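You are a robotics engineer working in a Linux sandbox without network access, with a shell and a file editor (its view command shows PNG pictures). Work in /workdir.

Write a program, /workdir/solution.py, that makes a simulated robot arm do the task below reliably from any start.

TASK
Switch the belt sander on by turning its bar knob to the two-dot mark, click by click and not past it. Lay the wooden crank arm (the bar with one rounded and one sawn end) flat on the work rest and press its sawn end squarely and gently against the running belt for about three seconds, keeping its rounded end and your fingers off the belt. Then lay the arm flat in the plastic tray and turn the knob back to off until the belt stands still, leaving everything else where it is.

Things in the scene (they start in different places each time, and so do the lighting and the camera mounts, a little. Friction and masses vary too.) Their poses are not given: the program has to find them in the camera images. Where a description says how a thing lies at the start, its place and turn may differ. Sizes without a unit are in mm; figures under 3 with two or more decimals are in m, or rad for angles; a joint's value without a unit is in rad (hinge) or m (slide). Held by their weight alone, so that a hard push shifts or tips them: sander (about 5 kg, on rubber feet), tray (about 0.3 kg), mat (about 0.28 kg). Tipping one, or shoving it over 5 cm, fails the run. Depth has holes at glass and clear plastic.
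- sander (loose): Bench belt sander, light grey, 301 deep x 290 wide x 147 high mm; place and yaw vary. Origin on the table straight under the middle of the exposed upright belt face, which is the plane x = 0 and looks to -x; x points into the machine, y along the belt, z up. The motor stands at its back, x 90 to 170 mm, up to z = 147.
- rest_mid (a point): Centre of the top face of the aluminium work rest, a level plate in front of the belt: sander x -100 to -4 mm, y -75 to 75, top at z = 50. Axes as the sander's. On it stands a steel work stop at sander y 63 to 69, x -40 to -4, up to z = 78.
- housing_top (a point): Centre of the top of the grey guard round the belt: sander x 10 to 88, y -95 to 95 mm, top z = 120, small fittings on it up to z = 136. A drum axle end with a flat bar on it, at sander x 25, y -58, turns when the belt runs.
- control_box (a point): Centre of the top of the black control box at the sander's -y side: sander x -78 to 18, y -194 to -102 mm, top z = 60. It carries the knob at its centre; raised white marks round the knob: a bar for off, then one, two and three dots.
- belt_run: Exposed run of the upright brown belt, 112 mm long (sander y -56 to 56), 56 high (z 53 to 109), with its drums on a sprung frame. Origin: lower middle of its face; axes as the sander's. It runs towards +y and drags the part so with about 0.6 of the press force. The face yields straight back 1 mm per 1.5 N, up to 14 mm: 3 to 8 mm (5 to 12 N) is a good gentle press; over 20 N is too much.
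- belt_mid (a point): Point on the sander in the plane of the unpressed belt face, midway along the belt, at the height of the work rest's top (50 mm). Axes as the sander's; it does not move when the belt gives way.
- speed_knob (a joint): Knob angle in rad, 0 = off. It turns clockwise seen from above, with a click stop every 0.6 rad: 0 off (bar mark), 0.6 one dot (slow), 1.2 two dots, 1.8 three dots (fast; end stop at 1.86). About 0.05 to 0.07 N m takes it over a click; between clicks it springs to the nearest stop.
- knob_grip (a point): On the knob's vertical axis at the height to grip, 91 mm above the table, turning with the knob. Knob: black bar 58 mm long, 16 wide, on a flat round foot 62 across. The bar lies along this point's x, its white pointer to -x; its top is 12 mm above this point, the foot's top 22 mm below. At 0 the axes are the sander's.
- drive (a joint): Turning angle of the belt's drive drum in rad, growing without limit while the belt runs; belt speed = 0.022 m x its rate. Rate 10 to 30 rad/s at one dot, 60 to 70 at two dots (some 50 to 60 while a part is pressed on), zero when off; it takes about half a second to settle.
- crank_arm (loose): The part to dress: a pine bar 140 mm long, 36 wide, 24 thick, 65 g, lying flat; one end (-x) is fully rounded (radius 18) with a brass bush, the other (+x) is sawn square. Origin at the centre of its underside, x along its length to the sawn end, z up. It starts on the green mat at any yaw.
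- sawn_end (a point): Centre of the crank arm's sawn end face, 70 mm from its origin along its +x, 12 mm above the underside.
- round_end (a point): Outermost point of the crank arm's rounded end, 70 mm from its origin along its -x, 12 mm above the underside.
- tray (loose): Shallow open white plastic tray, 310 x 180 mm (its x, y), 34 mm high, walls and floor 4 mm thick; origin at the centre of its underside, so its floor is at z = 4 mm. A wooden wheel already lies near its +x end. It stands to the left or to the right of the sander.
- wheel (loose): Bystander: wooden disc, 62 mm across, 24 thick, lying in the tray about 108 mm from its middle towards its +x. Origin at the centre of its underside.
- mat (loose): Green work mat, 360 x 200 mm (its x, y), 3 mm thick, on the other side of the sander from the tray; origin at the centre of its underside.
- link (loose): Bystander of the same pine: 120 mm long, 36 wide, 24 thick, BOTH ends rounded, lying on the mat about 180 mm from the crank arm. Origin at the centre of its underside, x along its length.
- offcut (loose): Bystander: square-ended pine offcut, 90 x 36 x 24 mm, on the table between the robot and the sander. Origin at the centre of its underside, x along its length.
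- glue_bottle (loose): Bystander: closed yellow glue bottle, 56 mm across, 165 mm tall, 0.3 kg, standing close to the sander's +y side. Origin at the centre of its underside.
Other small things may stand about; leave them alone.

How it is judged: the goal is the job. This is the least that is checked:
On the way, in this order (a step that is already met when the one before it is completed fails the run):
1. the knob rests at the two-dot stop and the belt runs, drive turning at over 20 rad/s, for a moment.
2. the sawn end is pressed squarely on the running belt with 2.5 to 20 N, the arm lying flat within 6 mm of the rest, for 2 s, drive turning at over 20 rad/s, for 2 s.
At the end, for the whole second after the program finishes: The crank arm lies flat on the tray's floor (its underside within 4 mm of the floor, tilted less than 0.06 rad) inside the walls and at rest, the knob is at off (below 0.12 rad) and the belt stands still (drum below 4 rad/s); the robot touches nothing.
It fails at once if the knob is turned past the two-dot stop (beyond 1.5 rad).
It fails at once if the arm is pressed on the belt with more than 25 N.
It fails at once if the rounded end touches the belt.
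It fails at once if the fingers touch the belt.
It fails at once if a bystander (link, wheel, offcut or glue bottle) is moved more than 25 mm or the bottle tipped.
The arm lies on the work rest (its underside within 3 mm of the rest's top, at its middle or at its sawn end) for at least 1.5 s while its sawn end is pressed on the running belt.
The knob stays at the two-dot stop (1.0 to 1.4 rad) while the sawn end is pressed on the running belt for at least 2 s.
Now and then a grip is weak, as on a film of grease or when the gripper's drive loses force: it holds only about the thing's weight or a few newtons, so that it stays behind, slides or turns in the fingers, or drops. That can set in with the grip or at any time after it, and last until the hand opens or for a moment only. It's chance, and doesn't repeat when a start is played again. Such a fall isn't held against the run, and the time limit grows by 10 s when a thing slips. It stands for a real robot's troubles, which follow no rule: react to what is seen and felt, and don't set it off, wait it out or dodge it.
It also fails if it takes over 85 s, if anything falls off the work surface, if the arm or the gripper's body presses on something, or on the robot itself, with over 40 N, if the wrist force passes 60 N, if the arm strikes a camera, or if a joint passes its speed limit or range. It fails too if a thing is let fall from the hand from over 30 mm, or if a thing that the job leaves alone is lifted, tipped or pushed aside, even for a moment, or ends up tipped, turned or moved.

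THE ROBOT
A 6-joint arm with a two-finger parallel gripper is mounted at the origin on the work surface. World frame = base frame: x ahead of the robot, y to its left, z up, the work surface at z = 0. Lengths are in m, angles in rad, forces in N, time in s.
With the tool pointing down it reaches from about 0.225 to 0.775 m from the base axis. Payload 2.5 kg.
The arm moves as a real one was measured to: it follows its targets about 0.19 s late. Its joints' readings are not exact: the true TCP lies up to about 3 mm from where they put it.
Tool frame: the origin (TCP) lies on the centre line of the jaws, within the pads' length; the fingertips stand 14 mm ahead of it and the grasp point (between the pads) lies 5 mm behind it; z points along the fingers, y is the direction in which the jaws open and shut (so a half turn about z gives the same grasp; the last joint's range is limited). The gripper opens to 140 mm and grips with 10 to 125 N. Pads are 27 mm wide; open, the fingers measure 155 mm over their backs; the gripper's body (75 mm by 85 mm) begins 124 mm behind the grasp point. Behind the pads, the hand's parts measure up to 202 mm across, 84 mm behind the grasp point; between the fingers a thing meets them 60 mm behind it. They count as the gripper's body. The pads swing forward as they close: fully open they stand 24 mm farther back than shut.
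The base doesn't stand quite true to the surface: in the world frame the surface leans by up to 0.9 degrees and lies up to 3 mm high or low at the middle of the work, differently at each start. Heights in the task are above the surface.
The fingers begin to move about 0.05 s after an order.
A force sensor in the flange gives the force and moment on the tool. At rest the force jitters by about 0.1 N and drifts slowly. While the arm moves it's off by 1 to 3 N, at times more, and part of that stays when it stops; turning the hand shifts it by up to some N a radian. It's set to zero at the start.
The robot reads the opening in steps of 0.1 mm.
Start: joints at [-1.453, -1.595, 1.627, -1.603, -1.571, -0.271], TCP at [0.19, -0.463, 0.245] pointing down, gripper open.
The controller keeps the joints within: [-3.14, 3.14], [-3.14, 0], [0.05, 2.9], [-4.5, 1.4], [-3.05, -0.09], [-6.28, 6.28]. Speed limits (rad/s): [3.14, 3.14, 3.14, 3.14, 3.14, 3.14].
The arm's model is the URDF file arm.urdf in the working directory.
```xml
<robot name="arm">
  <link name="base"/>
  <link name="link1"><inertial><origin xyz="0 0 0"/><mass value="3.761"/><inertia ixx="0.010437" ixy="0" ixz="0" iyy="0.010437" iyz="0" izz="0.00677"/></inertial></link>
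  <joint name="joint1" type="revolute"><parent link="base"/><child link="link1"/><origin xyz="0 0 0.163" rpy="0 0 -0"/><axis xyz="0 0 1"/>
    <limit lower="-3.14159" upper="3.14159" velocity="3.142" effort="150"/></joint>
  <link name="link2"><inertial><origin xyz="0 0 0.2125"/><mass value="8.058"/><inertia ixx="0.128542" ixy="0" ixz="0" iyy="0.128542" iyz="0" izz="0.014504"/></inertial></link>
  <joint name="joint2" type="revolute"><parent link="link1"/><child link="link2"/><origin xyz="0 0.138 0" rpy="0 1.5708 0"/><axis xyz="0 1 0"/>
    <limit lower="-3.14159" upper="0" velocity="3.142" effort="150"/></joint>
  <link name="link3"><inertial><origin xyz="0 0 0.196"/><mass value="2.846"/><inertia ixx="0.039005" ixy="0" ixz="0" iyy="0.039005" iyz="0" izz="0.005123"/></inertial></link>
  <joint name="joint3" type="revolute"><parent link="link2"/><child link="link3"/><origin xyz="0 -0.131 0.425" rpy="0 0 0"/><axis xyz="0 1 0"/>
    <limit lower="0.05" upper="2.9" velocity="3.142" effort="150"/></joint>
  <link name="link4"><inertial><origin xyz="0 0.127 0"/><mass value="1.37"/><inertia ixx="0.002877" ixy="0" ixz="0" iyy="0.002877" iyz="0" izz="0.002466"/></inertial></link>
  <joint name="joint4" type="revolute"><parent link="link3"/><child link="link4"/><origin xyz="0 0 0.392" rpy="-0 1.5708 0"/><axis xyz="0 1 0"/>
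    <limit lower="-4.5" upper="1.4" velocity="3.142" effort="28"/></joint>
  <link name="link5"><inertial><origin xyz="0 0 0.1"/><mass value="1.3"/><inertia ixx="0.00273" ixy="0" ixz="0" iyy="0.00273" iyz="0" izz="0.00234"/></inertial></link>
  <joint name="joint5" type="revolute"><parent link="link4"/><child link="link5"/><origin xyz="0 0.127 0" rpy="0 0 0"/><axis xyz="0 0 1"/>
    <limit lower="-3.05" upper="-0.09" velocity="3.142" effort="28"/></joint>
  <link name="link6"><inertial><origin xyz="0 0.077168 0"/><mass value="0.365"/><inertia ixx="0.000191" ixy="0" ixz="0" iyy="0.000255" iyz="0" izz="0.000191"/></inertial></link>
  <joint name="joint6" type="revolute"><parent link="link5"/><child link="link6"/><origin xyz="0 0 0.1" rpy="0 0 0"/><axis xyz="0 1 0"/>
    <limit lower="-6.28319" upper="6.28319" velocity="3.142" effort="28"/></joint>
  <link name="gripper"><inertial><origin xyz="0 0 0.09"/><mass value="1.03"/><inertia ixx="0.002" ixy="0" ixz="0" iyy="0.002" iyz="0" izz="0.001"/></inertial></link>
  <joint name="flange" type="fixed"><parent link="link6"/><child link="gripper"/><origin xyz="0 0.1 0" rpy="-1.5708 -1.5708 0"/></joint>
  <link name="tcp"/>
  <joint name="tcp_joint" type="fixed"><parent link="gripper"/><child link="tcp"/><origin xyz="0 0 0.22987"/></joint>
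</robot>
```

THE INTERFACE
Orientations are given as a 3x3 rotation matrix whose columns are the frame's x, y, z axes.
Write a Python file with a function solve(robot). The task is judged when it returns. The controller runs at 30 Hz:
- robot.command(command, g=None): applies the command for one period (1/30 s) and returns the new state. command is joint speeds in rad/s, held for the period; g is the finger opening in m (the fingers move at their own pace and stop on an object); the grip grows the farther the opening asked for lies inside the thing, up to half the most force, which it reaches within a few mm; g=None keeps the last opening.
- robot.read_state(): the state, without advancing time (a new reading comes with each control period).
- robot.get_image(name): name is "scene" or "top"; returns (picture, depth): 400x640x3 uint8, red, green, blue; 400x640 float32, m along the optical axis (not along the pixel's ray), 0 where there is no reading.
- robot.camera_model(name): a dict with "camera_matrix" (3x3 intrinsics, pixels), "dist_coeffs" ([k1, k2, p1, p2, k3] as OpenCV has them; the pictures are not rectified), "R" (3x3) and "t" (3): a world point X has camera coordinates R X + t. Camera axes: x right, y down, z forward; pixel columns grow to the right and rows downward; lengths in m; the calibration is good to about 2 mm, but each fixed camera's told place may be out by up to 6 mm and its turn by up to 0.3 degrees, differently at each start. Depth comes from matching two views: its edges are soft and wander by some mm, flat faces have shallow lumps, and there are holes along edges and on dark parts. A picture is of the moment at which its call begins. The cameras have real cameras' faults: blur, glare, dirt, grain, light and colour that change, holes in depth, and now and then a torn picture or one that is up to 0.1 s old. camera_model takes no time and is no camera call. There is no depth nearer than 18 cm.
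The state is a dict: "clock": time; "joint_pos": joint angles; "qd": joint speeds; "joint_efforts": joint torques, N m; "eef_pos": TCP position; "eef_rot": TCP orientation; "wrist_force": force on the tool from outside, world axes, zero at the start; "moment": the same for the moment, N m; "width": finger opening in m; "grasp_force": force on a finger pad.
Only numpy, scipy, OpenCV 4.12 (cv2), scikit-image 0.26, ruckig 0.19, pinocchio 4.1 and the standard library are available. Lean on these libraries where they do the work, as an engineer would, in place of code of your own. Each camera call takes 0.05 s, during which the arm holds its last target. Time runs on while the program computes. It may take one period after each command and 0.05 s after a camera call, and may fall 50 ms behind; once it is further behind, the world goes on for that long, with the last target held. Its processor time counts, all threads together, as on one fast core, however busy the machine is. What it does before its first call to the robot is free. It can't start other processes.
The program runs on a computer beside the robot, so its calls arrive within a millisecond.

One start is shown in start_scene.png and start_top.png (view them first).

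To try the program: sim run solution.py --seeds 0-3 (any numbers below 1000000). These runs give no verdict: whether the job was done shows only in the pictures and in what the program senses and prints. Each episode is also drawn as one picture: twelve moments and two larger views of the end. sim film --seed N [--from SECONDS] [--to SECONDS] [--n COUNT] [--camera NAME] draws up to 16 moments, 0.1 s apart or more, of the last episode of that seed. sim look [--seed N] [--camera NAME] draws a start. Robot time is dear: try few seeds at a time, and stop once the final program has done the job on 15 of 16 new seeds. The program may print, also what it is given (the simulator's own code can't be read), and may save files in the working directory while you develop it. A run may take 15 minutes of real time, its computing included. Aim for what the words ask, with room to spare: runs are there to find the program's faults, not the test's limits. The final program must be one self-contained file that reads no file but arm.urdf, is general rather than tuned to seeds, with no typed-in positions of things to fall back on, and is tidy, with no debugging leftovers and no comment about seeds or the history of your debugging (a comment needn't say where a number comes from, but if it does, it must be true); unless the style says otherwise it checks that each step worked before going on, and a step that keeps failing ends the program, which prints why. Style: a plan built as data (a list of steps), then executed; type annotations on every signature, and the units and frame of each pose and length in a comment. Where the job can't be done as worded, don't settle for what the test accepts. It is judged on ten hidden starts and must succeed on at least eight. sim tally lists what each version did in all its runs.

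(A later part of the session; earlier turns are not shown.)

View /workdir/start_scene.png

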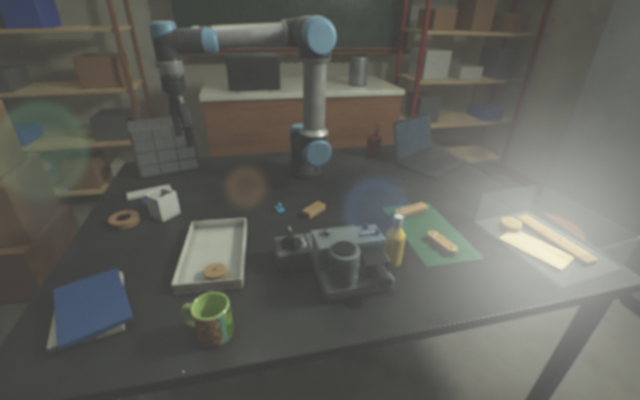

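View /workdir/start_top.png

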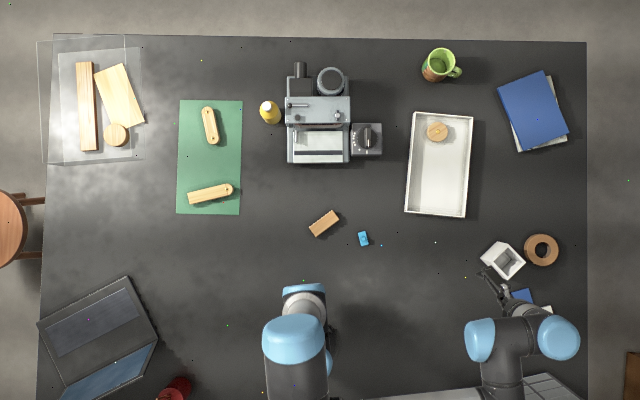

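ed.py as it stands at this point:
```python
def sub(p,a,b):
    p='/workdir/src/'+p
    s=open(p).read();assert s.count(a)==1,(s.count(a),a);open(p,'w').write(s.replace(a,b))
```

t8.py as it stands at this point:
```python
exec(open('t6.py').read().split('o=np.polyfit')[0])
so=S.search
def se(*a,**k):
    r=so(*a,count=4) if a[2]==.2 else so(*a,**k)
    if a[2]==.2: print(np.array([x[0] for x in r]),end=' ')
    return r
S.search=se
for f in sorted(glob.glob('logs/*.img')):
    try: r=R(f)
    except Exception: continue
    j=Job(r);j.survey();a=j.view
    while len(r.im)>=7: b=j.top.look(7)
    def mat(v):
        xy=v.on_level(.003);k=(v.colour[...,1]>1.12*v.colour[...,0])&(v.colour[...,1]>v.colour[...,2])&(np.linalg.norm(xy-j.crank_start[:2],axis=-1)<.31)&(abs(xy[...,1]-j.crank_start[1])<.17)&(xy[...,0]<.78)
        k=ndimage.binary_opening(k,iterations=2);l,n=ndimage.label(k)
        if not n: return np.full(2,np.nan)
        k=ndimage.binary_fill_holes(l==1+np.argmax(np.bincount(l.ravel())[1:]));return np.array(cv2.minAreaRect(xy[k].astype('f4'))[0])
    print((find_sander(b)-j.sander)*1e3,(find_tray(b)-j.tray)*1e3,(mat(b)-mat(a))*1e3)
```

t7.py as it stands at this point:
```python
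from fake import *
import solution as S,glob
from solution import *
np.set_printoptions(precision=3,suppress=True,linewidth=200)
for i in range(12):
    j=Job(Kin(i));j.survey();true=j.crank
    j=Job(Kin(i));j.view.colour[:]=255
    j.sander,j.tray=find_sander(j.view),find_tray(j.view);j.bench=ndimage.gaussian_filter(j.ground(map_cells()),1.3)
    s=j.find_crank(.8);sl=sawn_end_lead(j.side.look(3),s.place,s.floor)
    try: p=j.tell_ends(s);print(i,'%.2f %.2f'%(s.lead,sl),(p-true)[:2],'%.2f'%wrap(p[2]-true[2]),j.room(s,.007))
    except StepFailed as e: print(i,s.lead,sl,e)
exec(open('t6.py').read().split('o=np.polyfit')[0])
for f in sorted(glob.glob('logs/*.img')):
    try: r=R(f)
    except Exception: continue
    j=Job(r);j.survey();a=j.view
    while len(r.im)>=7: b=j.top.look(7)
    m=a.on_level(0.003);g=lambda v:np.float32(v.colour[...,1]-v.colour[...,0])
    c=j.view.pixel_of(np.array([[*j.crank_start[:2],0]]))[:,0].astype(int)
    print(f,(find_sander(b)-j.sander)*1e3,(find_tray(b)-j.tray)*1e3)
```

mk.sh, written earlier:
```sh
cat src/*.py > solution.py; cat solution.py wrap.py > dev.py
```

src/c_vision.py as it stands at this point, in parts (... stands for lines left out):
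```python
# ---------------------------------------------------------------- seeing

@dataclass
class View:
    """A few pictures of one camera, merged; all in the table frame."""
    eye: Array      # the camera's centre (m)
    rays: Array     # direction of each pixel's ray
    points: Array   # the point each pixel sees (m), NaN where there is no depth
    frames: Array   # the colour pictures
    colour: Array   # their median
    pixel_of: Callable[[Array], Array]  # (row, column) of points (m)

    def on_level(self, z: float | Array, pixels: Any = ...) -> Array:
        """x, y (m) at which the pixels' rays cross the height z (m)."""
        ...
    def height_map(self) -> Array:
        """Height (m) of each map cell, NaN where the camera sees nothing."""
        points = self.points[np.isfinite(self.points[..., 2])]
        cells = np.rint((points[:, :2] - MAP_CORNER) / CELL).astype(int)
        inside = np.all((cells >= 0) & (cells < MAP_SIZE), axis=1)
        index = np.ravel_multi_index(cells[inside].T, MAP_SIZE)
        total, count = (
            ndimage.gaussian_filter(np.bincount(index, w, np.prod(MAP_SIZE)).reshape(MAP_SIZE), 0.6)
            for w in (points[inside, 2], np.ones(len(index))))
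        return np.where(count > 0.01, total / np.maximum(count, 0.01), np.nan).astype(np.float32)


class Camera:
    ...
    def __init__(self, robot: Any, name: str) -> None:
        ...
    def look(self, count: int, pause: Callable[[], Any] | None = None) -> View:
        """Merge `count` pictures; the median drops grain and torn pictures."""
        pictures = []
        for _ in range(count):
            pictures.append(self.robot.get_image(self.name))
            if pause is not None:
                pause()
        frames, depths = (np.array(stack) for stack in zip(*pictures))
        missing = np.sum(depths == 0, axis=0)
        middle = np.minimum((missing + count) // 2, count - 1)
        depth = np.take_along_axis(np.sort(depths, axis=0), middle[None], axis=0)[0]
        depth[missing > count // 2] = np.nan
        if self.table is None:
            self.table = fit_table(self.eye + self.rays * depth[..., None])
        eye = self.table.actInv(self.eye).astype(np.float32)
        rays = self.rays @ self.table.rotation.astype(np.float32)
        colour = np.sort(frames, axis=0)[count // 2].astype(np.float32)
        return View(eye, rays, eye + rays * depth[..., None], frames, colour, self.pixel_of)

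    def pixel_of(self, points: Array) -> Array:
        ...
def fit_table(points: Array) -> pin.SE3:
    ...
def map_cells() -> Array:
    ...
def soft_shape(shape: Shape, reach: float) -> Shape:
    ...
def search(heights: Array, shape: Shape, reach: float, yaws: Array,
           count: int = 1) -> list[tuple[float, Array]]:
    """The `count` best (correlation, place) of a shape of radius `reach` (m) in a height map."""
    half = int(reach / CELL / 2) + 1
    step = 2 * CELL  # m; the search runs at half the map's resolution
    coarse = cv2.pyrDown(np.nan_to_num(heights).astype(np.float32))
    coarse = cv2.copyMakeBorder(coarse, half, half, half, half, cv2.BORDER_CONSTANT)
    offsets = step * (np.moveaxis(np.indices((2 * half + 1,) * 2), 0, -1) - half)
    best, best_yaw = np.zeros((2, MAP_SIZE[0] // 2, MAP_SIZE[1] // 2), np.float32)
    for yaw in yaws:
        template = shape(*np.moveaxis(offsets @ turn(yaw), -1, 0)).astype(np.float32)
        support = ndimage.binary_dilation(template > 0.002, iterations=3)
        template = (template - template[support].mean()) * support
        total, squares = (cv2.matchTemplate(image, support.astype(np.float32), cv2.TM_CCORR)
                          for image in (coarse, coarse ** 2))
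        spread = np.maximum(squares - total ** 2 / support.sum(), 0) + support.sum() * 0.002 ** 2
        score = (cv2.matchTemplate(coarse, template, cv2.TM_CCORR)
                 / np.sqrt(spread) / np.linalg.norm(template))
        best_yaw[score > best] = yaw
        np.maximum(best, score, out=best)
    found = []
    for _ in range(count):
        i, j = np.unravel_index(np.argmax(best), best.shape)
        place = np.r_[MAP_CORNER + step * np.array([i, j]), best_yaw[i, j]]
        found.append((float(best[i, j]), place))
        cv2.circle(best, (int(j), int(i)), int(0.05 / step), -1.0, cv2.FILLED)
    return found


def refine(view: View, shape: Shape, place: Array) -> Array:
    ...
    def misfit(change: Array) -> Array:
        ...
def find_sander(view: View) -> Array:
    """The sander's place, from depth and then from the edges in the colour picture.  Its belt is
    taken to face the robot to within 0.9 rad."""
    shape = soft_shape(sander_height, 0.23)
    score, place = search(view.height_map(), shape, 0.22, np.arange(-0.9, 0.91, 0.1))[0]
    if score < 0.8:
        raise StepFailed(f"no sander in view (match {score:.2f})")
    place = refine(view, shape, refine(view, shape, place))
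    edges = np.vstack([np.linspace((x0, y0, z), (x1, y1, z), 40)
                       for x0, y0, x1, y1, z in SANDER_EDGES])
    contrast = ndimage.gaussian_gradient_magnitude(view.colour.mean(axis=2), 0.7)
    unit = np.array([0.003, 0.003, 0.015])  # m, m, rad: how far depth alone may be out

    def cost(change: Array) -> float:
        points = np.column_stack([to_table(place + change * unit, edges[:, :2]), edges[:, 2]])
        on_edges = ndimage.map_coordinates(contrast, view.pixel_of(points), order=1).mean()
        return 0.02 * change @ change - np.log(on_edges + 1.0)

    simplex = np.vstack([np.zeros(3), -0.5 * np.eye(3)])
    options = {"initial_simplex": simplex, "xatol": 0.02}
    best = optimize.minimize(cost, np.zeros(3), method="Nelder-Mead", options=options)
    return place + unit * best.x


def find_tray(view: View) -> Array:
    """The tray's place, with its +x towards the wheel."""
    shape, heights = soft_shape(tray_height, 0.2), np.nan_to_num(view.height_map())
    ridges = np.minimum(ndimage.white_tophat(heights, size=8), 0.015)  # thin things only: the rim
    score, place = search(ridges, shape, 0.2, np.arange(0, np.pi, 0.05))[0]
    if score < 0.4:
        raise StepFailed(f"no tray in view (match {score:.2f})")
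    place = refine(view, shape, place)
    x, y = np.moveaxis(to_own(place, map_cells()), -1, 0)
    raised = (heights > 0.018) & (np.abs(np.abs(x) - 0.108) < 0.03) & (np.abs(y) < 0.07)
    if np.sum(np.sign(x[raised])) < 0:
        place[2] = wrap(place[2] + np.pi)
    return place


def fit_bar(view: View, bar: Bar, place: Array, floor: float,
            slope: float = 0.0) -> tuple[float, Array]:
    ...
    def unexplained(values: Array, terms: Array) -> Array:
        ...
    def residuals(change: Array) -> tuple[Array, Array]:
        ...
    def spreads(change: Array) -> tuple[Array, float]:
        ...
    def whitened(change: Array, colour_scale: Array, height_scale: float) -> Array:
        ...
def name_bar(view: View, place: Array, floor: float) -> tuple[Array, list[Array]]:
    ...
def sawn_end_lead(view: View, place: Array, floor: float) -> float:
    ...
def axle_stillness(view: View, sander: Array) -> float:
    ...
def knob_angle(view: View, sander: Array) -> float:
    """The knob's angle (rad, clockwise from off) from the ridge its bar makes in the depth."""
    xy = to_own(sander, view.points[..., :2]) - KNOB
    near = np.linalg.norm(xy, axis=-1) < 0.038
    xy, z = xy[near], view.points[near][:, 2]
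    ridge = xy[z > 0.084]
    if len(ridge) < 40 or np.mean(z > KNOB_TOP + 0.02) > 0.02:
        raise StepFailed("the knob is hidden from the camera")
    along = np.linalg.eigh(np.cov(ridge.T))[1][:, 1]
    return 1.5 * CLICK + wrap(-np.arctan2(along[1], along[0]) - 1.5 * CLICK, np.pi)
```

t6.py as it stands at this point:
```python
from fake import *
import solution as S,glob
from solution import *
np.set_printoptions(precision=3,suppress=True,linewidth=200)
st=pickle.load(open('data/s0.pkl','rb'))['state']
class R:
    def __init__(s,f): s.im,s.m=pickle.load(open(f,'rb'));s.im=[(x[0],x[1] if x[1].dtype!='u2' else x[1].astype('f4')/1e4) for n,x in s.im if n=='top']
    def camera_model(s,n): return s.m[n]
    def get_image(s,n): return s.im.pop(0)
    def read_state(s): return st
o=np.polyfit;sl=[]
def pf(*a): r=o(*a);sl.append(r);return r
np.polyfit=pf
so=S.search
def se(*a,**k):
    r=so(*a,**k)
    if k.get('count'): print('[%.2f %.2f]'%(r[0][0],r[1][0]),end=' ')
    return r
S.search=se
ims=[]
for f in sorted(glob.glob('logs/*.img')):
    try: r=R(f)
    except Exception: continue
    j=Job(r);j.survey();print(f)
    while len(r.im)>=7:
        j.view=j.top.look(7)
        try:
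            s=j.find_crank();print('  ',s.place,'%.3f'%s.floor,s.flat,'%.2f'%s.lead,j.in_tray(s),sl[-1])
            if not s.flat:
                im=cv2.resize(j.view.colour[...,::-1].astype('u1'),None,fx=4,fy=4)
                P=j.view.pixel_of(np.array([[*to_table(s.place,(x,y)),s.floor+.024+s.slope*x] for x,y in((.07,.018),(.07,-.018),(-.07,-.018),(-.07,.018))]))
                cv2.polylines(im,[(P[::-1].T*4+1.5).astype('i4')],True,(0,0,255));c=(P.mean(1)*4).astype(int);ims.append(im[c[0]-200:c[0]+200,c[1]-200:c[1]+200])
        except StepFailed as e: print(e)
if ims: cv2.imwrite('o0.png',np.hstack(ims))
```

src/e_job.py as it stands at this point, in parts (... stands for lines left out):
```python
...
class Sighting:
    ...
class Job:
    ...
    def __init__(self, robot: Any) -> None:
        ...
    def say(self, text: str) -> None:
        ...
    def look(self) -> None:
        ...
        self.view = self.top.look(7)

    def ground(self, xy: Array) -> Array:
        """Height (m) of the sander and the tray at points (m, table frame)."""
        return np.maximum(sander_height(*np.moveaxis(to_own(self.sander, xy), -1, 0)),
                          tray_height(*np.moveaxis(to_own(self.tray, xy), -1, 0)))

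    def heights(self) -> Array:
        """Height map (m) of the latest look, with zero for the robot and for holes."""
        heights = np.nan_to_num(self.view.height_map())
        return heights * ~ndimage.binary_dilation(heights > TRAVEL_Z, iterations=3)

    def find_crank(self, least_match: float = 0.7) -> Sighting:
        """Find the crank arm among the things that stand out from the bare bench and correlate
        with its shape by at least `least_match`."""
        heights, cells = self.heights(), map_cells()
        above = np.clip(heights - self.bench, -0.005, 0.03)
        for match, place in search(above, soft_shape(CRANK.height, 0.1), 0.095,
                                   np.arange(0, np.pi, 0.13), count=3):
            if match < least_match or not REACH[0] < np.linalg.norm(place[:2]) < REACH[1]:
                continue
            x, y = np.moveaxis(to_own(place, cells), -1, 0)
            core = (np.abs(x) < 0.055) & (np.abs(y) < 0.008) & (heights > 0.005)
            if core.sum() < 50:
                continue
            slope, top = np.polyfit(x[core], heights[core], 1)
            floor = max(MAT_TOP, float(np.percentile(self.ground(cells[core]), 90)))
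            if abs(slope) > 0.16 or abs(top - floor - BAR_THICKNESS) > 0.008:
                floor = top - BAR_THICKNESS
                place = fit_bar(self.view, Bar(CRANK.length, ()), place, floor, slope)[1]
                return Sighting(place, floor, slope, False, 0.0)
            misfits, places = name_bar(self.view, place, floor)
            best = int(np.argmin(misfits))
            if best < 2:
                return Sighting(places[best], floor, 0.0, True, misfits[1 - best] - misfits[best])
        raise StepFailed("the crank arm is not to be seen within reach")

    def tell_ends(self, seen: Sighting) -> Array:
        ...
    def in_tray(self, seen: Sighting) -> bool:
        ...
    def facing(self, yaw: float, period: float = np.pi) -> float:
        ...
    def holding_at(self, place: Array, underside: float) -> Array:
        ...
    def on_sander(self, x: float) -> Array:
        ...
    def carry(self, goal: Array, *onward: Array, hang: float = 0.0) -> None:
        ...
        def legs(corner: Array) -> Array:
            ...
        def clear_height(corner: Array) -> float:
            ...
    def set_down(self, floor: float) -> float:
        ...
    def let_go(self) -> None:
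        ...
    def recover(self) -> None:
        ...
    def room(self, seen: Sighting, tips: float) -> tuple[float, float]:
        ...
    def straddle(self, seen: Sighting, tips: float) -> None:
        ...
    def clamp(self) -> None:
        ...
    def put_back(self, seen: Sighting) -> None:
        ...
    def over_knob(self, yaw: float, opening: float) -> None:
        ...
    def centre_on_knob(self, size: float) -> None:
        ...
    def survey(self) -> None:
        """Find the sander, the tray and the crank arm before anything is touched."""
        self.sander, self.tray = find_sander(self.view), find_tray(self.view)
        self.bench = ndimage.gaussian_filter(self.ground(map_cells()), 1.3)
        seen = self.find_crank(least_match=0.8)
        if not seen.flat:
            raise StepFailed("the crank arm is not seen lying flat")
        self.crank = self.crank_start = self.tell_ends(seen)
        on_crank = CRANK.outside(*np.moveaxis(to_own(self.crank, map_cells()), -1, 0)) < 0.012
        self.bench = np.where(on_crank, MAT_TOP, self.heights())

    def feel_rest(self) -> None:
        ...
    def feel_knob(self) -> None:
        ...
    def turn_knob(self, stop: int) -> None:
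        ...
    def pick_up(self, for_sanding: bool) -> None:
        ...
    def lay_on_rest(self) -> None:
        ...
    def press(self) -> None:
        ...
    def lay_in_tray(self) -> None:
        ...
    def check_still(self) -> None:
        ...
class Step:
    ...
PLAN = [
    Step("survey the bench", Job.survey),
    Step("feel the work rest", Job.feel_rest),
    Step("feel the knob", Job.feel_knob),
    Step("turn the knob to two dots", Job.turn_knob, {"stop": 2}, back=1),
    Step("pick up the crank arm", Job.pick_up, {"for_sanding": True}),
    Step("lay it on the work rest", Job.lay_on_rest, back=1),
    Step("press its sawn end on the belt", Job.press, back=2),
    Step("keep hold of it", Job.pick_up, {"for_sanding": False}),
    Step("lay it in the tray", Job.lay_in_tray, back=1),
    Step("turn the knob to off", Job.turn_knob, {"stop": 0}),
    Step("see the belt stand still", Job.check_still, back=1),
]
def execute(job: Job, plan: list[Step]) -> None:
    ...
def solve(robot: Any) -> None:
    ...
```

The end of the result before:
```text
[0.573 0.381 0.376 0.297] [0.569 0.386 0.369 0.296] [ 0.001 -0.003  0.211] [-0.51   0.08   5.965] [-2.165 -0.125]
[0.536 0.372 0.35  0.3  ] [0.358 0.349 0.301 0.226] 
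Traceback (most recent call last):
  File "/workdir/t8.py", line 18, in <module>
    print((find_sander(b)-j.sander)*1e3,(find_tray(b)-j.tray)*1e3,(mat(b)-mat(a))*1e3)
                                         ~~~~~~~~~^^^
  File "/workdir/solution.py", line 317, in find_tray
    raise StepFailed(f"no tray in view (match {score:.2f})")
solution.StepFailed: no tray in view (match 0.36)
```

```bash
cd /workdir; python3 - <<'E'
from ed import sub
sub('c_vision.py','''    score, place = search(ridges, shape, 0.2, np.arange(0, np.pi, 0.05))[0]
''','''    rim = soft_shape(lambda x, y: 0.034 * (tray_height(x, y) > TRAY_FLOOR), 0.2)
    score, place = search(ridges, rim, 0.2, np.arange(0, np.pi, 0.05))[0]
''')
E
sh mk.sh;OMP_NUM_THREADS=1 python3 t8.py
```

```text
[0.698 0.465 0.462 0.353] [0.685 0.461 0.459 0.361] [ 0.001 -0.003  0.211] [-0.523 -0.016  6.111] [-2.165 -0.125]
[0.655 0.442 0.432 0.358] [0.476 0.432 0.363 0.297] [ 0.072  0.162 -2.208] [ 0.85  -0.277 -2.59 ] [ 0.888 -0.687]
[0.693 0.433 0.426 0.362] [0.704 0.433 0.423 0.369] [-0.026 -0.023  1.179] [ 0.981  0.131 -1.707] [-0.122  0.867]
[0.635 0.452 0.443 0.378] [0.654 0.41  0.378 0.302] [-0.045  0.019 -0.142] [-0.266 -0.346 -2.309] [-0.091  0.036]
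[0.568 0.416 0.375 0.306] [0.406 0.34  0.302 0.301] [-0.028 -0.059  1.29 ] [   0.944   -0.444 3140.721] [ 0.786 -0.027]
[0.735 0.456 0.446 0.415] [0.755 0.456 0.43  0.411] [-0.096 -0.046  1.293] [ 0.043 -0.526  6.283] [0.376 0.286]
[0.704 0.46  0.408 0.381] [0.506 0.444 0.364 0.329] [-0.038 -0.076  1.126] [ 0.057 -0.193 -0.823] [-0.035  0.489]
[0.686 0.444 0.437 0.37 ] [0.668 0.438 0.428 0.373] [-0.03  -0.049  1.144] [0.341 0.582 5.486] [-1.02   0.585]
[0.745 0.469 0.447 0.39 ] [0.735 0.467 0.448 0.403] [-0.077 -0.043  1.016] [ 0.16   0.334 -2.268] [-0.071  0.002]
[0.701 0.453 0.441 0.365] [0.709 0.462 0.436 0.374] [-0.098 -0.058  1.485] [-0.039  0.077  1.018] [-0.032 -1.269]
[0.673 0.47  0.431 0.36 ] [0.579 0.426 0.359 0.325] [-0.076 -0.118  1.792] [-0.301 -0.02   6.675] [-0.038  0.161]
[0.729 0.471 0.457 0.37 ] [0.703 0.471 0.45  0.354] [-0.304  0.275  1.673] [-0.499  0.426 -2.118] [ 74.134 -19.352]
[0.724 0.463 0.417 0.386] [0.54  0.443 0.382 0.281] [-0.078 -0.046  1.209] [-0.452 -0.033  3.527] [0.014 0.328]
[0.714 0.44  0.425 0.397] [0.721 0.442 0.436 0.389] [-0.123  0.1   -0.045] [ 0.537 -0.022 -1.753] [-0.819 -0.711]
[0.63  0.433 0.418 0.368] [0.603 0.409 0.384 0.352] [-0.072 -0.027  0.572] [-0.314  0.472  4.474] [-0.54   0.417]
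[0.725 0.468 0.432 0.372] [0.71  0.429 0.374 0.357] [-0.314 -0.367  5.083] [ 0.069 -0.124  0.07 ] [0.037 1.075]
[0.701 0.449 0.431 0.389] [0.691 0.452 0.437 0.385] [-0.094 -0.197  1.898] [-0.24   0.276  5.957] [ 0.199 -0.501]
[0.703 0.444 0.431 0.399] [0.708 0.443 0.431 0.376] [ 0.029  0.133 -1.704] [-0.527 -0.06  -3.898] [-1.394 -0.   ]
[0.668 0.46  0.452 0.409] [0.692 0.469 0.445 0.4  ] [-0.053  0.015  0.449] [ 0.469  0.128 -0.885] [ 0.04  -1.175]
[0.697 0.457 0.429 0.384] [0.673 0.442 0.43  0.373] [-0.15  -0.224  1.049] [-0.19  -0.008 -5.235] [-0.001  0.069]
[0.672 0.459 0.457 0.406] [0.69  0.463 0.454 0.401] [-0.032  0.014  0.955] [-0.477  0.404 -3.265] [-0.082 -0.118]
[0.701 0.47  0.443 0.363] [0.733 0.437 0.394 0.375] [-0.088 -0.12   1.859] [-0.227  0.693 -0.904] [-0.75  -1.024]
[0.714 0.465 0.444 0.381] [0.694 0.435 0.43  0.375] [-0.04  -0.088 -0.701] [-0.118  0.146  2.442] [0.001 0.093]
```

```bash
cd /workdir; cat > t9.py <<'E'
exec(open('t6.py').read().split('o=np.polyfit')[0])
r=R('logs/4150705246.img');j=Job(r);a=j.view
while len(r.im)>=7: b=j.top.look(7)
H=np.nan_to_num(b.height_map())[::-1,::-1];c=cv2.applyColorMap(np.clip(H/.3*255,0,255).astype('u1'),cv2.COLORMAP_TURBO)
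cv2.imwrite('o0.png',np.hstack([b.colour[...,::-1].astype('u1'),cv2.resize(c,(629,400))]))
E
python3 t9.py
```

View /workdir/o0.png

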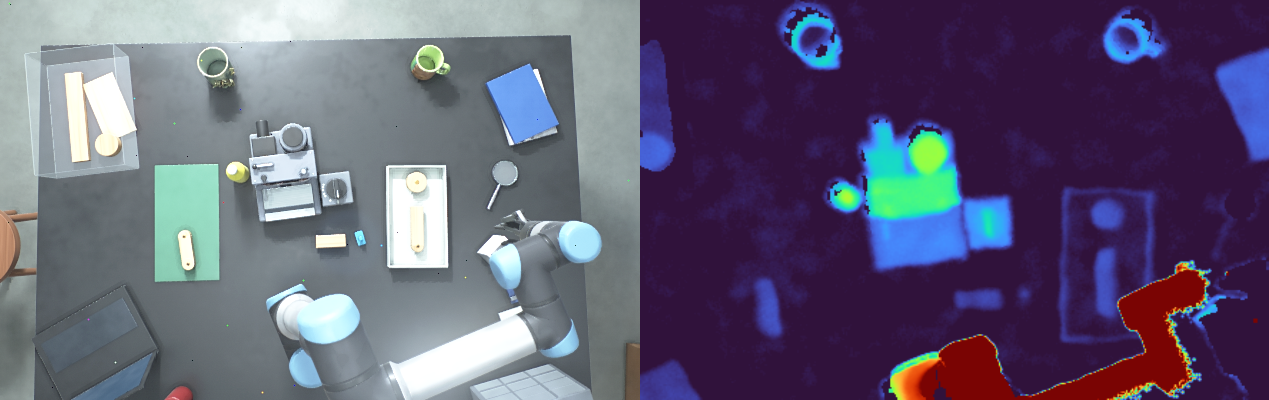

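```bash
cd /workdir; python3 - <<'E'
from ed import sub
sub('c_vision.py','''        colour = np.sort(frames''','''        on_robot = eye[2] + rays[..., 2] * depth > TRAVEL_Z  # nothing on the bench is that tall
        depth[ndimage.binary_dilation(on_robot, iterations=3)] = np.nan
        colour = np.sort(frames''')
sub('c_vision.py','NaN where there is no depth','NaN in holes and on the robot')
sub('c_vision.py','''        """Height (m) of each map cell, NaN where the camera sees nothing."""''','''        """Height (m) of each map cell, zero where the camera sees nothing."""''')
sub('c_vision.py','np.maximum(count, 0.01), np.nan)','np.maximum(count, 0.01), 0.0)')
sub('c_vision.py','np.nan_to_num(view.height_map())','view.height_map()')
sub('c_vision.py','np.nan_to_num(heights).astype','heights.astype')
sub('c_vision.py','''    if len(ridge) < 40 or np.mean(z > KNOB_TOP + 0.02) > 0.02:
''','''    if len(ridge) < 40:
''')
sub('c_vision.py','''    xy, z = xy[near], view.points[near][:, 2]
    ridge = xy[z > 0.084]
''','''    ridge = xy[near & (view.points[..., 2] > 0.084)]  # above the knob's foot
''')
sub('c_vision.py','if score < 0.4:','if score < 0.5:')
p='src/e_job.py';s=open(p).read()
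i=s.index('    def heights(');j=s.index('    def find_crank');s=s[:i]+s[j:]
s=s.replace('self.heights()','self.view.height_map()');open(p,'w').write(s)
E
sh mk.sh;OMP_NUM_THREADS=1 python3 t8.py | cut -c1-125;  OMP_NUM_THREADS=1 python3 t6.py | grep -v logs | awk '{print $1,$2}' | sort | sed -n '1,4p'; OMP_NUM_THREADS=1 python3 t6.py | grep -vE "logs|True"; OMP_NUM_THREADS=1 python3 t7.py 2>&1| head -12
```

```text
[0.698 0.465 0.462 0.369] [0.685 0.461 0.459 0.361] [ 0.001 -0.003  0.211] [-0.523 -0.016  6.111] [-2.165 -0.125]
[0.655 0.449 0.442 0.368] [0.65  0.446 0.433 0.363] [ 0.072  0.162 -2.208] [ 0.749 -0.249 -0.4  ] [ 0.888 -0.687]
[0.693 0.433 0.426 0.362] [0.704 0.459 0.433 0.369] [-0.026 -0.023  1.179] [ 0.981  0.131 -1.707] [-0.122  0.867]
[0.635 0.452 0.443 0.388] [0.654 0.461 0.41  0.404] [-0.045  0.019 -0.142] [-0.266 -0.346 -2.309] [-0.091  0.036]
[0.677 0.445 0.43  0.387] [0.675 0.466 0.432 0.394] [-0.028 -0.059  1.29 ] [ 0.835 -0.426 -0.015] [ 0.786 -0.027]
[0.735 0.456 0.446 0.415] [0.755 0.456 0.43  0.411] [-0.096 -0.046  1.293] [ 0.043 -0.526  6.283] [0.376 0.286]
[0.704 0.46  0.436 0.381] [0.704 0.455 0.44  0.397] [-0.038 -0.076  1.126] [ 0.042 -0.048 -7.462] [-0.035  0.489]
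[0.686 0.444 0.437 0.37 ] [0.668 0.438 0.428 0.373] [-0.03  -0.049  1.144] [0.341 0.582 5.486] [-1.02   0.585]
[0.745 0.469 0.447 0.39 ] [0.735 0.467 0.448 0.403] [-0.077 -0.043  1.016] [ 0.16   0.334 -2.268] [-0.071  0.002]
[0.701 0.453 0.441 0.365] [0.709 0.462 0.436 0.374] [-0.098 -0.058  1.485] [-0.039  0.077  1.018] [-0.032 -1.269]
[0.673 0.47  0.431 0.376] [0.657 0.459 0.426 0.359] [-0.076 -0.118  1.792] [-0.304 -0.02   6.663] [-0.038  0.161]
[0.729 0.471 0.457 0.37 ] [0.703 0.471 0.45  0.354] [-0.304  0.275  1.673] [-0.499  0.426 -2.118] [ 74.134 -19.352]
[0.724 0.463 0.43  0.386] [0.713 0.458 0.432 0.382] [-0.078 -0.046  1.209] [-0.429 -0.01   3.228] [0.014 0.328]
[0.714 0.44  0.425 0.397] [0.721 0.442 0.436 0.389] [-0.123  0.1   -0.045] [ 0.537 -0.022 -1.753] [-0.819 -0.711]
[0.63  0.433 0.418 0.368] [0.603 0.409 0.384 0.352] [-0.072 -0.027  0.572] [-0.314  0.472  4.474] [-0.54   0.417]
[0.725 0.468 0.432 0.376] [0.71  0.448 0.429 0.374] [-0.314 -0.367  5.083] [ 0.069 -0.124  0.07 ] [0.037 1.075]
[0.701 0.449 0.431 0.389] [0.691 0.452 0.437 0.385] [-0.094 -0.197  1.898] [-0.24   0.276  5.957] [ 0.199 -0.501]
[0.703 0.444 0.431 0.399] [0.708 0.443 0.431 0.376] [ 0.029  0.133 -1.704] [-0.527 -0.06  -3.898] [-1.394 -0.   ]
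[0.668 0.46  0.452 0.409] [0.692 0.469 0.445 0.4  ] [-0.053  0.015  0.449] [ 0.469  0.128 -0.885] [ 0.04  -1.175]
[0.697 0.457 0.429 0.384] [0.673 0.442 0.43  0.373] [-0.15  -0.224  1.049] [-0.19  -0.008 -5.235] [-0.001  0.069]
[0.672 0.459 0.457 0.406] [0.69  0.463 0.454 0.401] [-0.032  0.014  0.955] [-0.477  0.404 -3.265] [-0.082 -0.118]
[0.701 0.47  0.443 0.377] [0.733 0.483 0.437 0.378] [-0.088 -0.12   1.859] [-0.227  0.693 -0.904] [-0.75  -1.024]
[0.714 0.465 0.444 0.381] [0.694 0.435 0.43  0.375] [-0.04  -0.088 -0.701] [-0.118  0.146  2.442] [0.001 0.093]
[0.85 0.55]
[0.88 0.54]
[0.88 0.58]
[0.91 0.55]
[0.95 0.60]    [ 0.375 -0.07   0.063] 0.019 False 0.00 False [-0.273  0.043]
[0.96 0.57]    [ 0.375 -0.07   0.06 ] 0.019 False 0.00 False [-0.292  0.043]
[0.95 0.63]    [ 0.375 -0.07   0.062] 0.018 False 0.00 False [-0.279  0.042]
[0.93 0.66]    [ 0.374 -0.069  0.071] 0.019 False 0.00 False [-0.283  0.043]
[0.93 0.63]    [0.431 0.048 3.098] 0.039 False 0.00 False [-0.555  0.063]
0 0.04 0.26 [-0.001 -0.001] 0.03 (0.0, 0.062)
1 0.05 0.04 [-0.001  0.001] -0.00 (0.0, 0.062)
2 0.03 0.18 [-0.001 -0.001] 0.00 (0.0, 0.062)
3 0.01 0.29 [ 0. -0.] 0.02 (0.0, 0.062)
4 0.10 -0.06 [0. 0.] 0.05 (0.0, 0.062)
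5 0.10 0.03 [-0.001 -0.001] -0.01 (0.0, 0.062)
6 0.08 0.16 [ 0.001 -0.003] 0.07 (0.0, 0.062)
7 0.05 0.19 [ 0. -0.] -0.01 (0.0, 0.062)
8 0.07 0.11 [-0.001 -0.   ] 0.00 (0.0, 0.062)
9 0.04 0.21 [ 0.001 -0.002] 0.00 (0.0, 0.062)
10 0.09 0.17 [0.001 0.001] -0.02 (0.0, 0.062)
11 0.08 0.08 [-0.     0.002] -0.03 (0.0, 0.062)
```

```bash
cd /workdir; sim run solution.py --seeds 100-107 > f1.txt; grep -E "^seed.*(ran|stopped)|peaks|failed|pressed|weak|Giving|Error|stand still" f1.txt | cut -c1-150
```

```text
seed 100: ran (52.81 s, 1.69 s of it while the program computed)
  peaks (forces smoothed over 0.04 s; joint_speed as a share of its limit): {'wrist_N': 13.26, 'joint_speed': 0.71}
     32.8 s  pressed for 3 s with 7.6 N; the belt dragged 4.7 N
     51.5 s  done: see the belt stand still
seed 101: ran (52.68 s, 1.12 s of it while the program computed)
  peaks (forces smoothed over 0.04 s; joint_speed as a share of its limit): {'wrist_N': 23.35, 'joint_speed': 0.75}
     34.0 s  pressed for 3 s with 7.6 N; the belt dragged 4.1 N
     51.4 s  done: see the belt stand still
seed 102: ran (54.71 s, 1.46 s of it while the program computed)
  peaks (forces smoothed over 0.04 s; joint_speed as a share of its limit): {'wrist_N': 14.62, 'joint_speed': 0.75}
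     28.3 s  the grip is weak or has crept: gripping again on the rest
     34.6 s  pressed for 3 s with 7.6 N; the belt dragged 3.7 N
     53.4 s  done: see the belt stand still
seed 103: ran (51.53 s, 1.35 s of it while the program computed)
  peaks (forces smoothed over 0.04 s; joint_speed as a share of its limit): {'wrist_N': 23.37, 'joint_speed': 0.69}
     31.6 s  pressed for 3 s with 7.6 N; the belt dragged 3.8 N
     50.2 s  done: see the belt stand still
seed 104: ran (61.59 s, 1.86 s of it while the program computed)
  peaks (forces smoothed over 0.04 s; joint_speed as a share of its limit): {'wrist_N': 20.28, 'joint_speed': 0.76}
     24.1 s  failed: lay it on the work rest: the crank arm slipped out
     41.5 s  pressed for 3 s with 7.7 N; the belt dragged 4.1 N
     60.3 s  done: see the belt stand still
seed 105: ran (53.1 s, 1.75 s of it while the program computed)
  peaks (forces smoothed over 0.04 s; joint_speed as a share of its limit): {'wrist_N': 21.12, 'joint_speed': 0.74}
     34.3 s  pressed for 3 s with 7.5 N; the belt dragged 4.0 N
     51.8 s  done: see the belt stand still
seed 106: ran (54.28 s, 1.89 s of it while the program computed)
  peaks (forces smoothed over 0.04 s; joint_speed as a share of its limit): {'wrist_N': 15.67, 'joint_speed': 0.8}
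     34.0 s  pressed for 3 s with 7.6 N; the belt dragged 4.9 N
     53.0 s  done: see the belt stand still
seed 107: ran (53.69 s, 1.68 s of it while the program computed)
  peaks (forces smoothed over 0.04 s; joint_speed as a share of its limit): {'wrist_N': 26.4, 'joint_speed': 0.76}
     34.5 s  pressed for 3 s with 7.5 N; the belt dragged 3.9 N
     52.4 s  done: see the belt stand still
```

```bash
cd /workdir; sim run solution.py --seeds 108-115 > f2.txt; grep -E "^seed.*(ran|stopped)|peaks|failed|pressed|weak|Giving|Error|stand still" f2.txt | cut -c1-150
python3 - <<'E'
import cv2,glob,numpy as np
ims=[]
for s in range(100,116):
    im=cv2.imread(sorted(glob.glob(f'pics/film_*_{s}.png'))[-1])[780:1010,120:480].copy();cv2.putText(im,str(s),(3,16),0,.6,(0,0,255),2);ims.append(cv2.resize(im,None,fx=1.3,fy=1.3,interpolation=cv2.INTER_CUBIC))
cv2.imwrite('o0.png',np.vstack([np.hstack(ims[4*i:4*i+4]) for i in range(4)]))
E
sim film --seed 102 --from 26 --to 36 --n 6; sim tally solution.py | tail -8
```

View /workdir/o0.png

```text
seed 108: ran (53.58 s, 1.86 s of it while the program computed)
  peaks (forces smoothed over 0.04 s; joint_speed as a share of its limit): {'wrist_N': 15.95, 'joint_speed': 0.72}
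     33.9 s  pressed for 3 s with 7.6 N; the belt dragged 4.2 N
     52.3 s  done: see the belt stand still
seed 109: ran (53.38 s, 1.69 s of it while the program computed)
  peaks (forces smoothed over 0.04 s; joint_speed as a share of its limit): {'wrist_N': 18.3, 'joint_speed': 0.77}
     33.6 s  pressed for 3 s with 7.6 N; the belt dragged 3.7 N
     52.1 s  done: see the belt stand still
seed 110: ran (53.68 s, 1.97 s of it while the program computed)
  peaks (forces smoothed over 0.04 s; joint_speed as a share of its limit): {'wrist_N': 19.84, 'joint_speed': 0.78}
     33.5 s  pressed for 3 s with 7.6 N; the belt dragged 4.0 N
     52.4 s  done: see the belt stand still
seed 111: ran (51.9 s, 1.32 s of it while the program computed)
  peaks (forces smoothed over 0.04 s; joint_speed as a share of its limit): {'wrist_N': 19.98, 'joint_speed': 0.7}
     32.0 s  pressed for 3 s with 7.6 N; the belt dragged 3.4 N
     50.6 s  done: see the belt stand still
seed 112: ran (52.28 s, 1.37 s of it while the program computed)
  peaks (forces smoothed over 0.04 s; joint_speed as a share of its limit): {'wrist_N': 16.98, 'joint_speed': 0.7}
     32.6 s  pressed for 3 s with 7.6 N; the belt dragged 4.3 N
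     51.0 s  done: see the belt stand still
seed 113: ran (53.99 s, 1.48 s of it while the program computed)
  peaks (forces smoothed over 0.04 s; joint_speed as a share of its limit): {'wrist_N': 22.52, 'joint_speed': 0.7}
     28.6 s  the grip is weak or has crept: gripping again on the rest
     34.9 s  pressed for 3 s with 7.5 N; the belt dragged 4.6 N
     52.7 s  done: see the belt stand still
seed 114: ran (53.23 s, 1.28 s of it while the program computed)
  peaks (forces smoothed over 0.04 s; joint_speed as a share of its limit): {'wrist_N': 16.96, 'joint_speed': 0.78}
     33.3 s  pressed for 3 s with 7.5 N; the belt dragged 3.9 N
     51.9 s  done: see the belt stand still
seed 115: ran (53.18 s, 1.49 s of it while the program computed)
  peaks (forces smoothed over 0.04 s; joint_speed as a share of its limit): {'wrist_N': 16.57, 'joint_speed': 0.7}
     34.0 s  pressed for 3 s with 7.6 N; the belt dragged 3.5 N
     51.9 s  done: see the belt stand still
picture: /workdir/pics/part_2_102.png
version 11, inj_16.py: 1 runs, on seeds 16; peak wrist force 18 N, highest fall 51 mm, largest shift of a thing to be left alone 0 mm
version 12, inj_18.py: 1 runs, on seeds 18; peak wrist force 25 N, highest fall 0 mm, largest shift of a thing to be left alone 0 mm
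version 13, inj_14.py: 1 runs, on seeds 14; peak wrist force 22 N, highest fall 36 mm, largest shift of a thing to be left alone 1 mm
version 14, inj_17.py: 1 runs, on seeds 17; peak wrist force 16 N, highest fall 11 mm, largest shift of a thing to be left alone 0 mm
version 15, dev.py: 2 runs, on seeds 17-18; peak wrist force 24 N, highest fall 0 mm, largest shift of a thing to be left alone 0 mm
version 16, inj_16.py: 1 runs, on seeds 16; peak wrist force 28 N, highest fall 58 mm, largest shift of a thing to be left alone 0 mm
version 17, inj_19.py: 1 runs, on seeds 19; peak wrist force 22 N, highest fall 0 mm, largest shift of a thing to be left alone 0 mm
version 18, solution.py as it stands: 16 runs, on seeds 100-115; peak wrist force 26 N, highest fall 0 mm, largest shift of a thing to be left alone 0 mm
```

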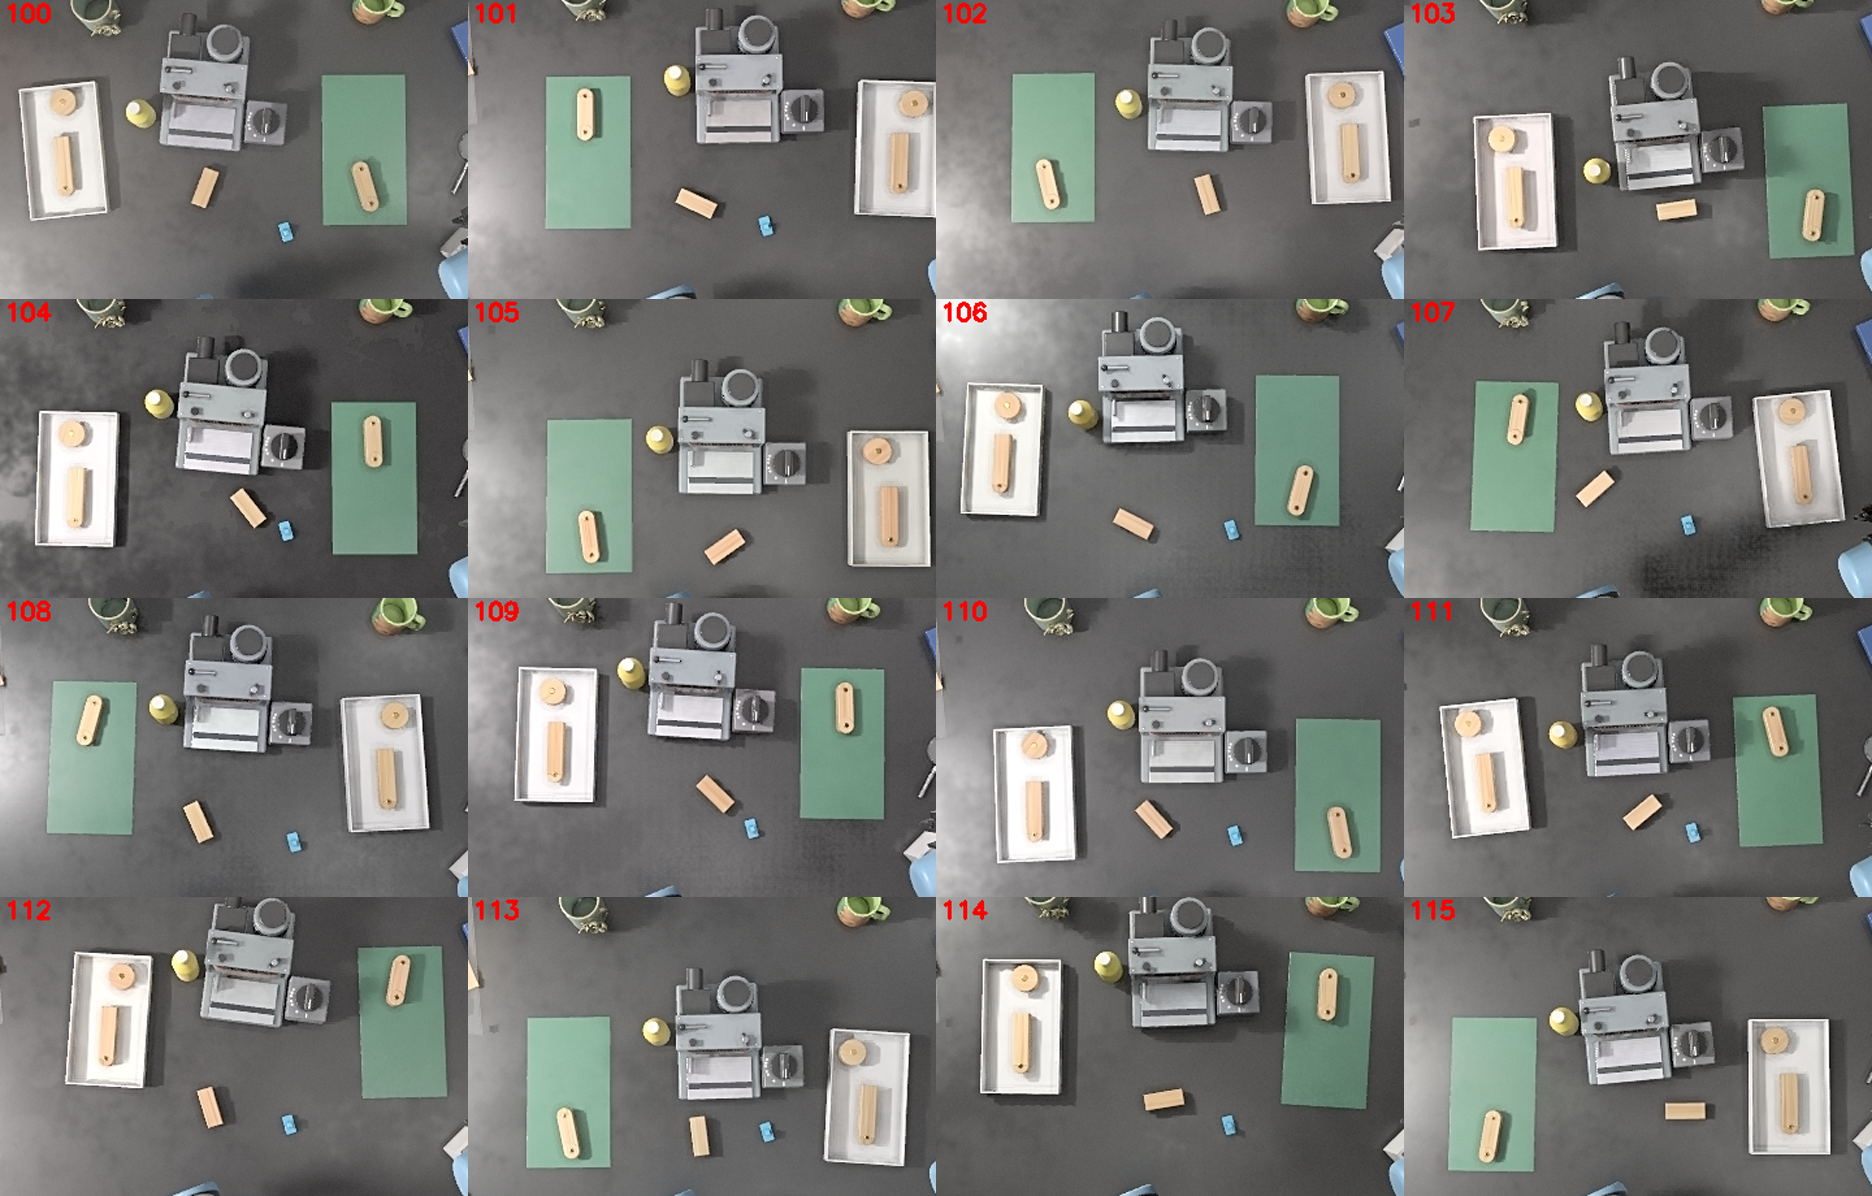

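```bash
cd /workdir; sim tally | cut -c1-190; grep -nE "seed|debug|pickle|open\(|TODO" solution.py; python3 - <<'E'
import ast
t=ast.parse(open('solution.py').read())
print([f.name for f in ast.walk(t) if isinstance(f,ast.FunctionDef) and (f.returns is None or any(a.annotation is None and a.arg!='self' for a in f.args.args))])
E
sed -n 1,85p solution.py; mkdir -p /tmp/dev; mv src data logs *.txt *.sh *.pkl p.out o?.png __pycache__ $(ls *.py | grep -v solution.py) /tmp/dev/; ls
```

```text
versions 1-6: 19 runs
version 7, dev.py: 8 runs, on seeds 5-12; peak wrist force 26 N, highest fall 0 mm, largest shift of a thing to be left alone 0 mm
version 8, inj_14.py: 1 runs, on seeds 14; peak wrist force 20 N, highest fall 31 mm, largest shift of a thing to be left alone 1 mm
version 9, inj_15.py: 1 runs, on seeds 15; peak wrist force 23 N, highest fall 51 mm, largest shift of a thing to be left alone 0 mm
version 10, inj_13.py: 1 runs, on seeds 13; peak wrist force 22 N, highest fall 55 mm, largest shift of a thing to be left alone 0 mm
version 11, inj_16.py: 1 runs, on seeds 16; peak wrist force 18 N, highest fall 51 mm, largest shift of a thing to be left alone 0 mm
version 12, inj_18.py: 1 runs, on seeds 18; peak wrist force 25 N, highest fall 0 mm, largest shift of a thing to be left alone 0 mm
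version 13, inj_14.py: 1 runs, on seeds 14; peak wrist force 22 N, highest fall 36 mm, largest shift of a thing to be left alone 1 mm
version 14, inj_17.py: 1 runs, on seeds 17; peak wrist force 16 N, highest fall 11 mm, largest shift of a thing to be left alone 0 mm
version 15, dev.py: 2 runs, on seeds 17-18; peak wrist force 24 N, highest fall 0 mm, largest shift of a thing to be left alone 0 mm
version 16, inj_16.py: 1 runs, on seeds 16; peak wrist force 28 N, highest fall 58 mm, largest shift of a thing to be left alone 0 mm
version 17, inj_19.py: 1 runs, on seeds 19; peak wrist force 22 N, highest fall 0 mm, largest shift of a thing to be left alone 0 mm
version 18, solution.py as it stands: 16 runs, on seeds 100-115; peak wrist force 26 N, highest fall 0 mm, largest shift of a thing to be left alone 0 mm
[]
"""Dress the sawn end of a crank arm on a belt sander, then put the arm in the tray.

Units are m, rad, N and s throughout, bare numbers included.  Frames:
  world   the robot's base frame.
  table   z = 0 on the work surface, z along its normal, x and y as the top camera sees them.
          All planning is done here; touching the knob ties it to the world frame.
  sander, tray, bar   the things' own frames as the task gives them.
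A "place" is (x, y, yaw) in the table frame.  A "pose" is (x, y, z, yaw) of the TCP in the table
frame with the fingers pointing down; yaw is that of the tool's x axis, across which the jaws shut.
"""
from __future__ import annotations

import warnings
from dataclasses import dataclass, field
from typing import Any, Callable

import cv2
import numpy as np
import pinocchio as pin
import ruckig
from scipy import ndimage, optimize, spatial, special
from scipy.spatial.transform import Rotation

Array = np.ndarray
Shape = Callable[[Array, Array], Array]  # height (m) at x, y (m) of a thing's own frame

# The sander as boxes: x from, x to, y from, y to, top (m, sander frame).
SANDER_BOXES = (
    (-0.100, 0.155, -0.094, 0.094, 0.040),   # base
    (-0.100, -0.004, -0.075, 0.075, 0.050),  # work rest
    (0.000, 0.010, -0.062, 0.062, 0.109),    # belt
    (0.010, 0.088, -0.095, 0.095, 0.120),    # guard
    (0.088, 0.146, 0.012, 0.080, 0.093),     # dust box
    (0.146, 0.192, 0.026, 0.062, 0.088),     # dust port
    (-0.078, 0.018, -0.194, -0.102, 0.060),  # control box
)
MOTOR = (0.130, -0.042, 0.040, 0.147)  # centre x, y, radius, top (m, sander frame)
# Straight edges that show in colour: x, y of both ends, height (m, sander frame).
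SANDER_EDGES = (
    (0.088, -0.09, 0.088, 0.09, 0.120), (0.010, -0.09, 0.010, 0.09, 0.120),      # guard
    (0.015, 0.095, 0.085, 0.095, 0.120), (0.015, -0.095, 0.085, -0.095, 0.120),
    (-0.062, -0.07, -0.062, 0.07, 0.050), (-0.075, -0.07, -0.075, 0.07, 0.050),  # slot in the rest
    (-0.100, -0.07, -0.100, 0.07, 0.050),                                        # its front
    (0.018, -0.19, 0.018, -0.11, 0.060), (-0.07, -0.194, 0.01, -0.194, 0.060),   # control box
)
AXLE = (0.025, -0.058, 0.130)          # flat bar that turns with the belt (m, sander frame)
REST_TOP = 0.050                       # m above the table
KNOB = (-0.030, -0.148)                # the knob's axis (m, sander frame)
KNOB_TOP = 0.103                       # m above the table
KNOB_GRIP_Z = 0.092                    # m, TCP above the table when gripping the knob
KNOB_LENGTH, KNOB_WIDTH = 0.058, 0.016  # m
CLICK = 0.6                            # rad between the knob's stops, clockwise from above
BAR_WIDTH, BAR_THICKNESS = 0.036, 0.024  # m, of all the pine bars
MAT_TOP, TRAY_FLOOR = 0.003, 0.004     # m above the table
TRAY_HALF = (0.155, 0.090)             # half length and half width (m, tray frame)
TRAY_SPOT = (-0.040, 0.0)              # where the crank arm is laid (m, tray frame)

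CELL = 0.003                           # m, side of a height map's cell
MAP_CORNER = np.array([0.10, -0.66])   # x, y of its first cell (m, table frame)
MAP_SIZE = (280, 440)                  # cells along x and y

PERIOD = 1 / 30                        # s
JOINT_SPEED = 2.6                      # rad/s, the most that is asked of a joint
TIP = 0.014                            # m from the TCP to the fingertips
REACH = (0.24, 0.77)                   # m from the base axis, with the hand pointing down
TRAVEL_Z = 0.21                        # m, TCP height at which the empty hand clears the bottle
LOOKOUT = (0.33, -0.50, 0.245, -1.2)   # pose in which the arm hides nothing of the work
TIP_GAP = 0.004                        # m between the fingertips and a held bar's underside
HELD_Z = TIP + TIP_GAP                 # m, TCP above a held bar's underside
SWING = 0.09                           # m, radius kept clear round the hand and a held bar
STAGE_X = -0.175                       # m, sander frame: in front of the rest, with room to turn
BELT_GAP = 0.012                       # m from the sawn end to the belt when laid on the rest
PRESS_FORCE, PRESS_TIME = 8.0, 3.0     # N, s
SEAT_FORCE = 1.5                       # N with which the bar is kept down on the rest
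FIRM_GRIP = 45.0                       # N on a pad; a sound grip on the bar gives about 60
TRIES = 4                              # attempts at each step


class StepFailed(Exception):
    """A step's check did not pass; the message says why."""


# ---------------------------------------------------------------- geometry

def turn(yaw: float) -> Array:
arm.urdf
pics
solution.py
start_scene.png
start_top.png
mv: cannot stat '__pycache__': No such file or directory
```

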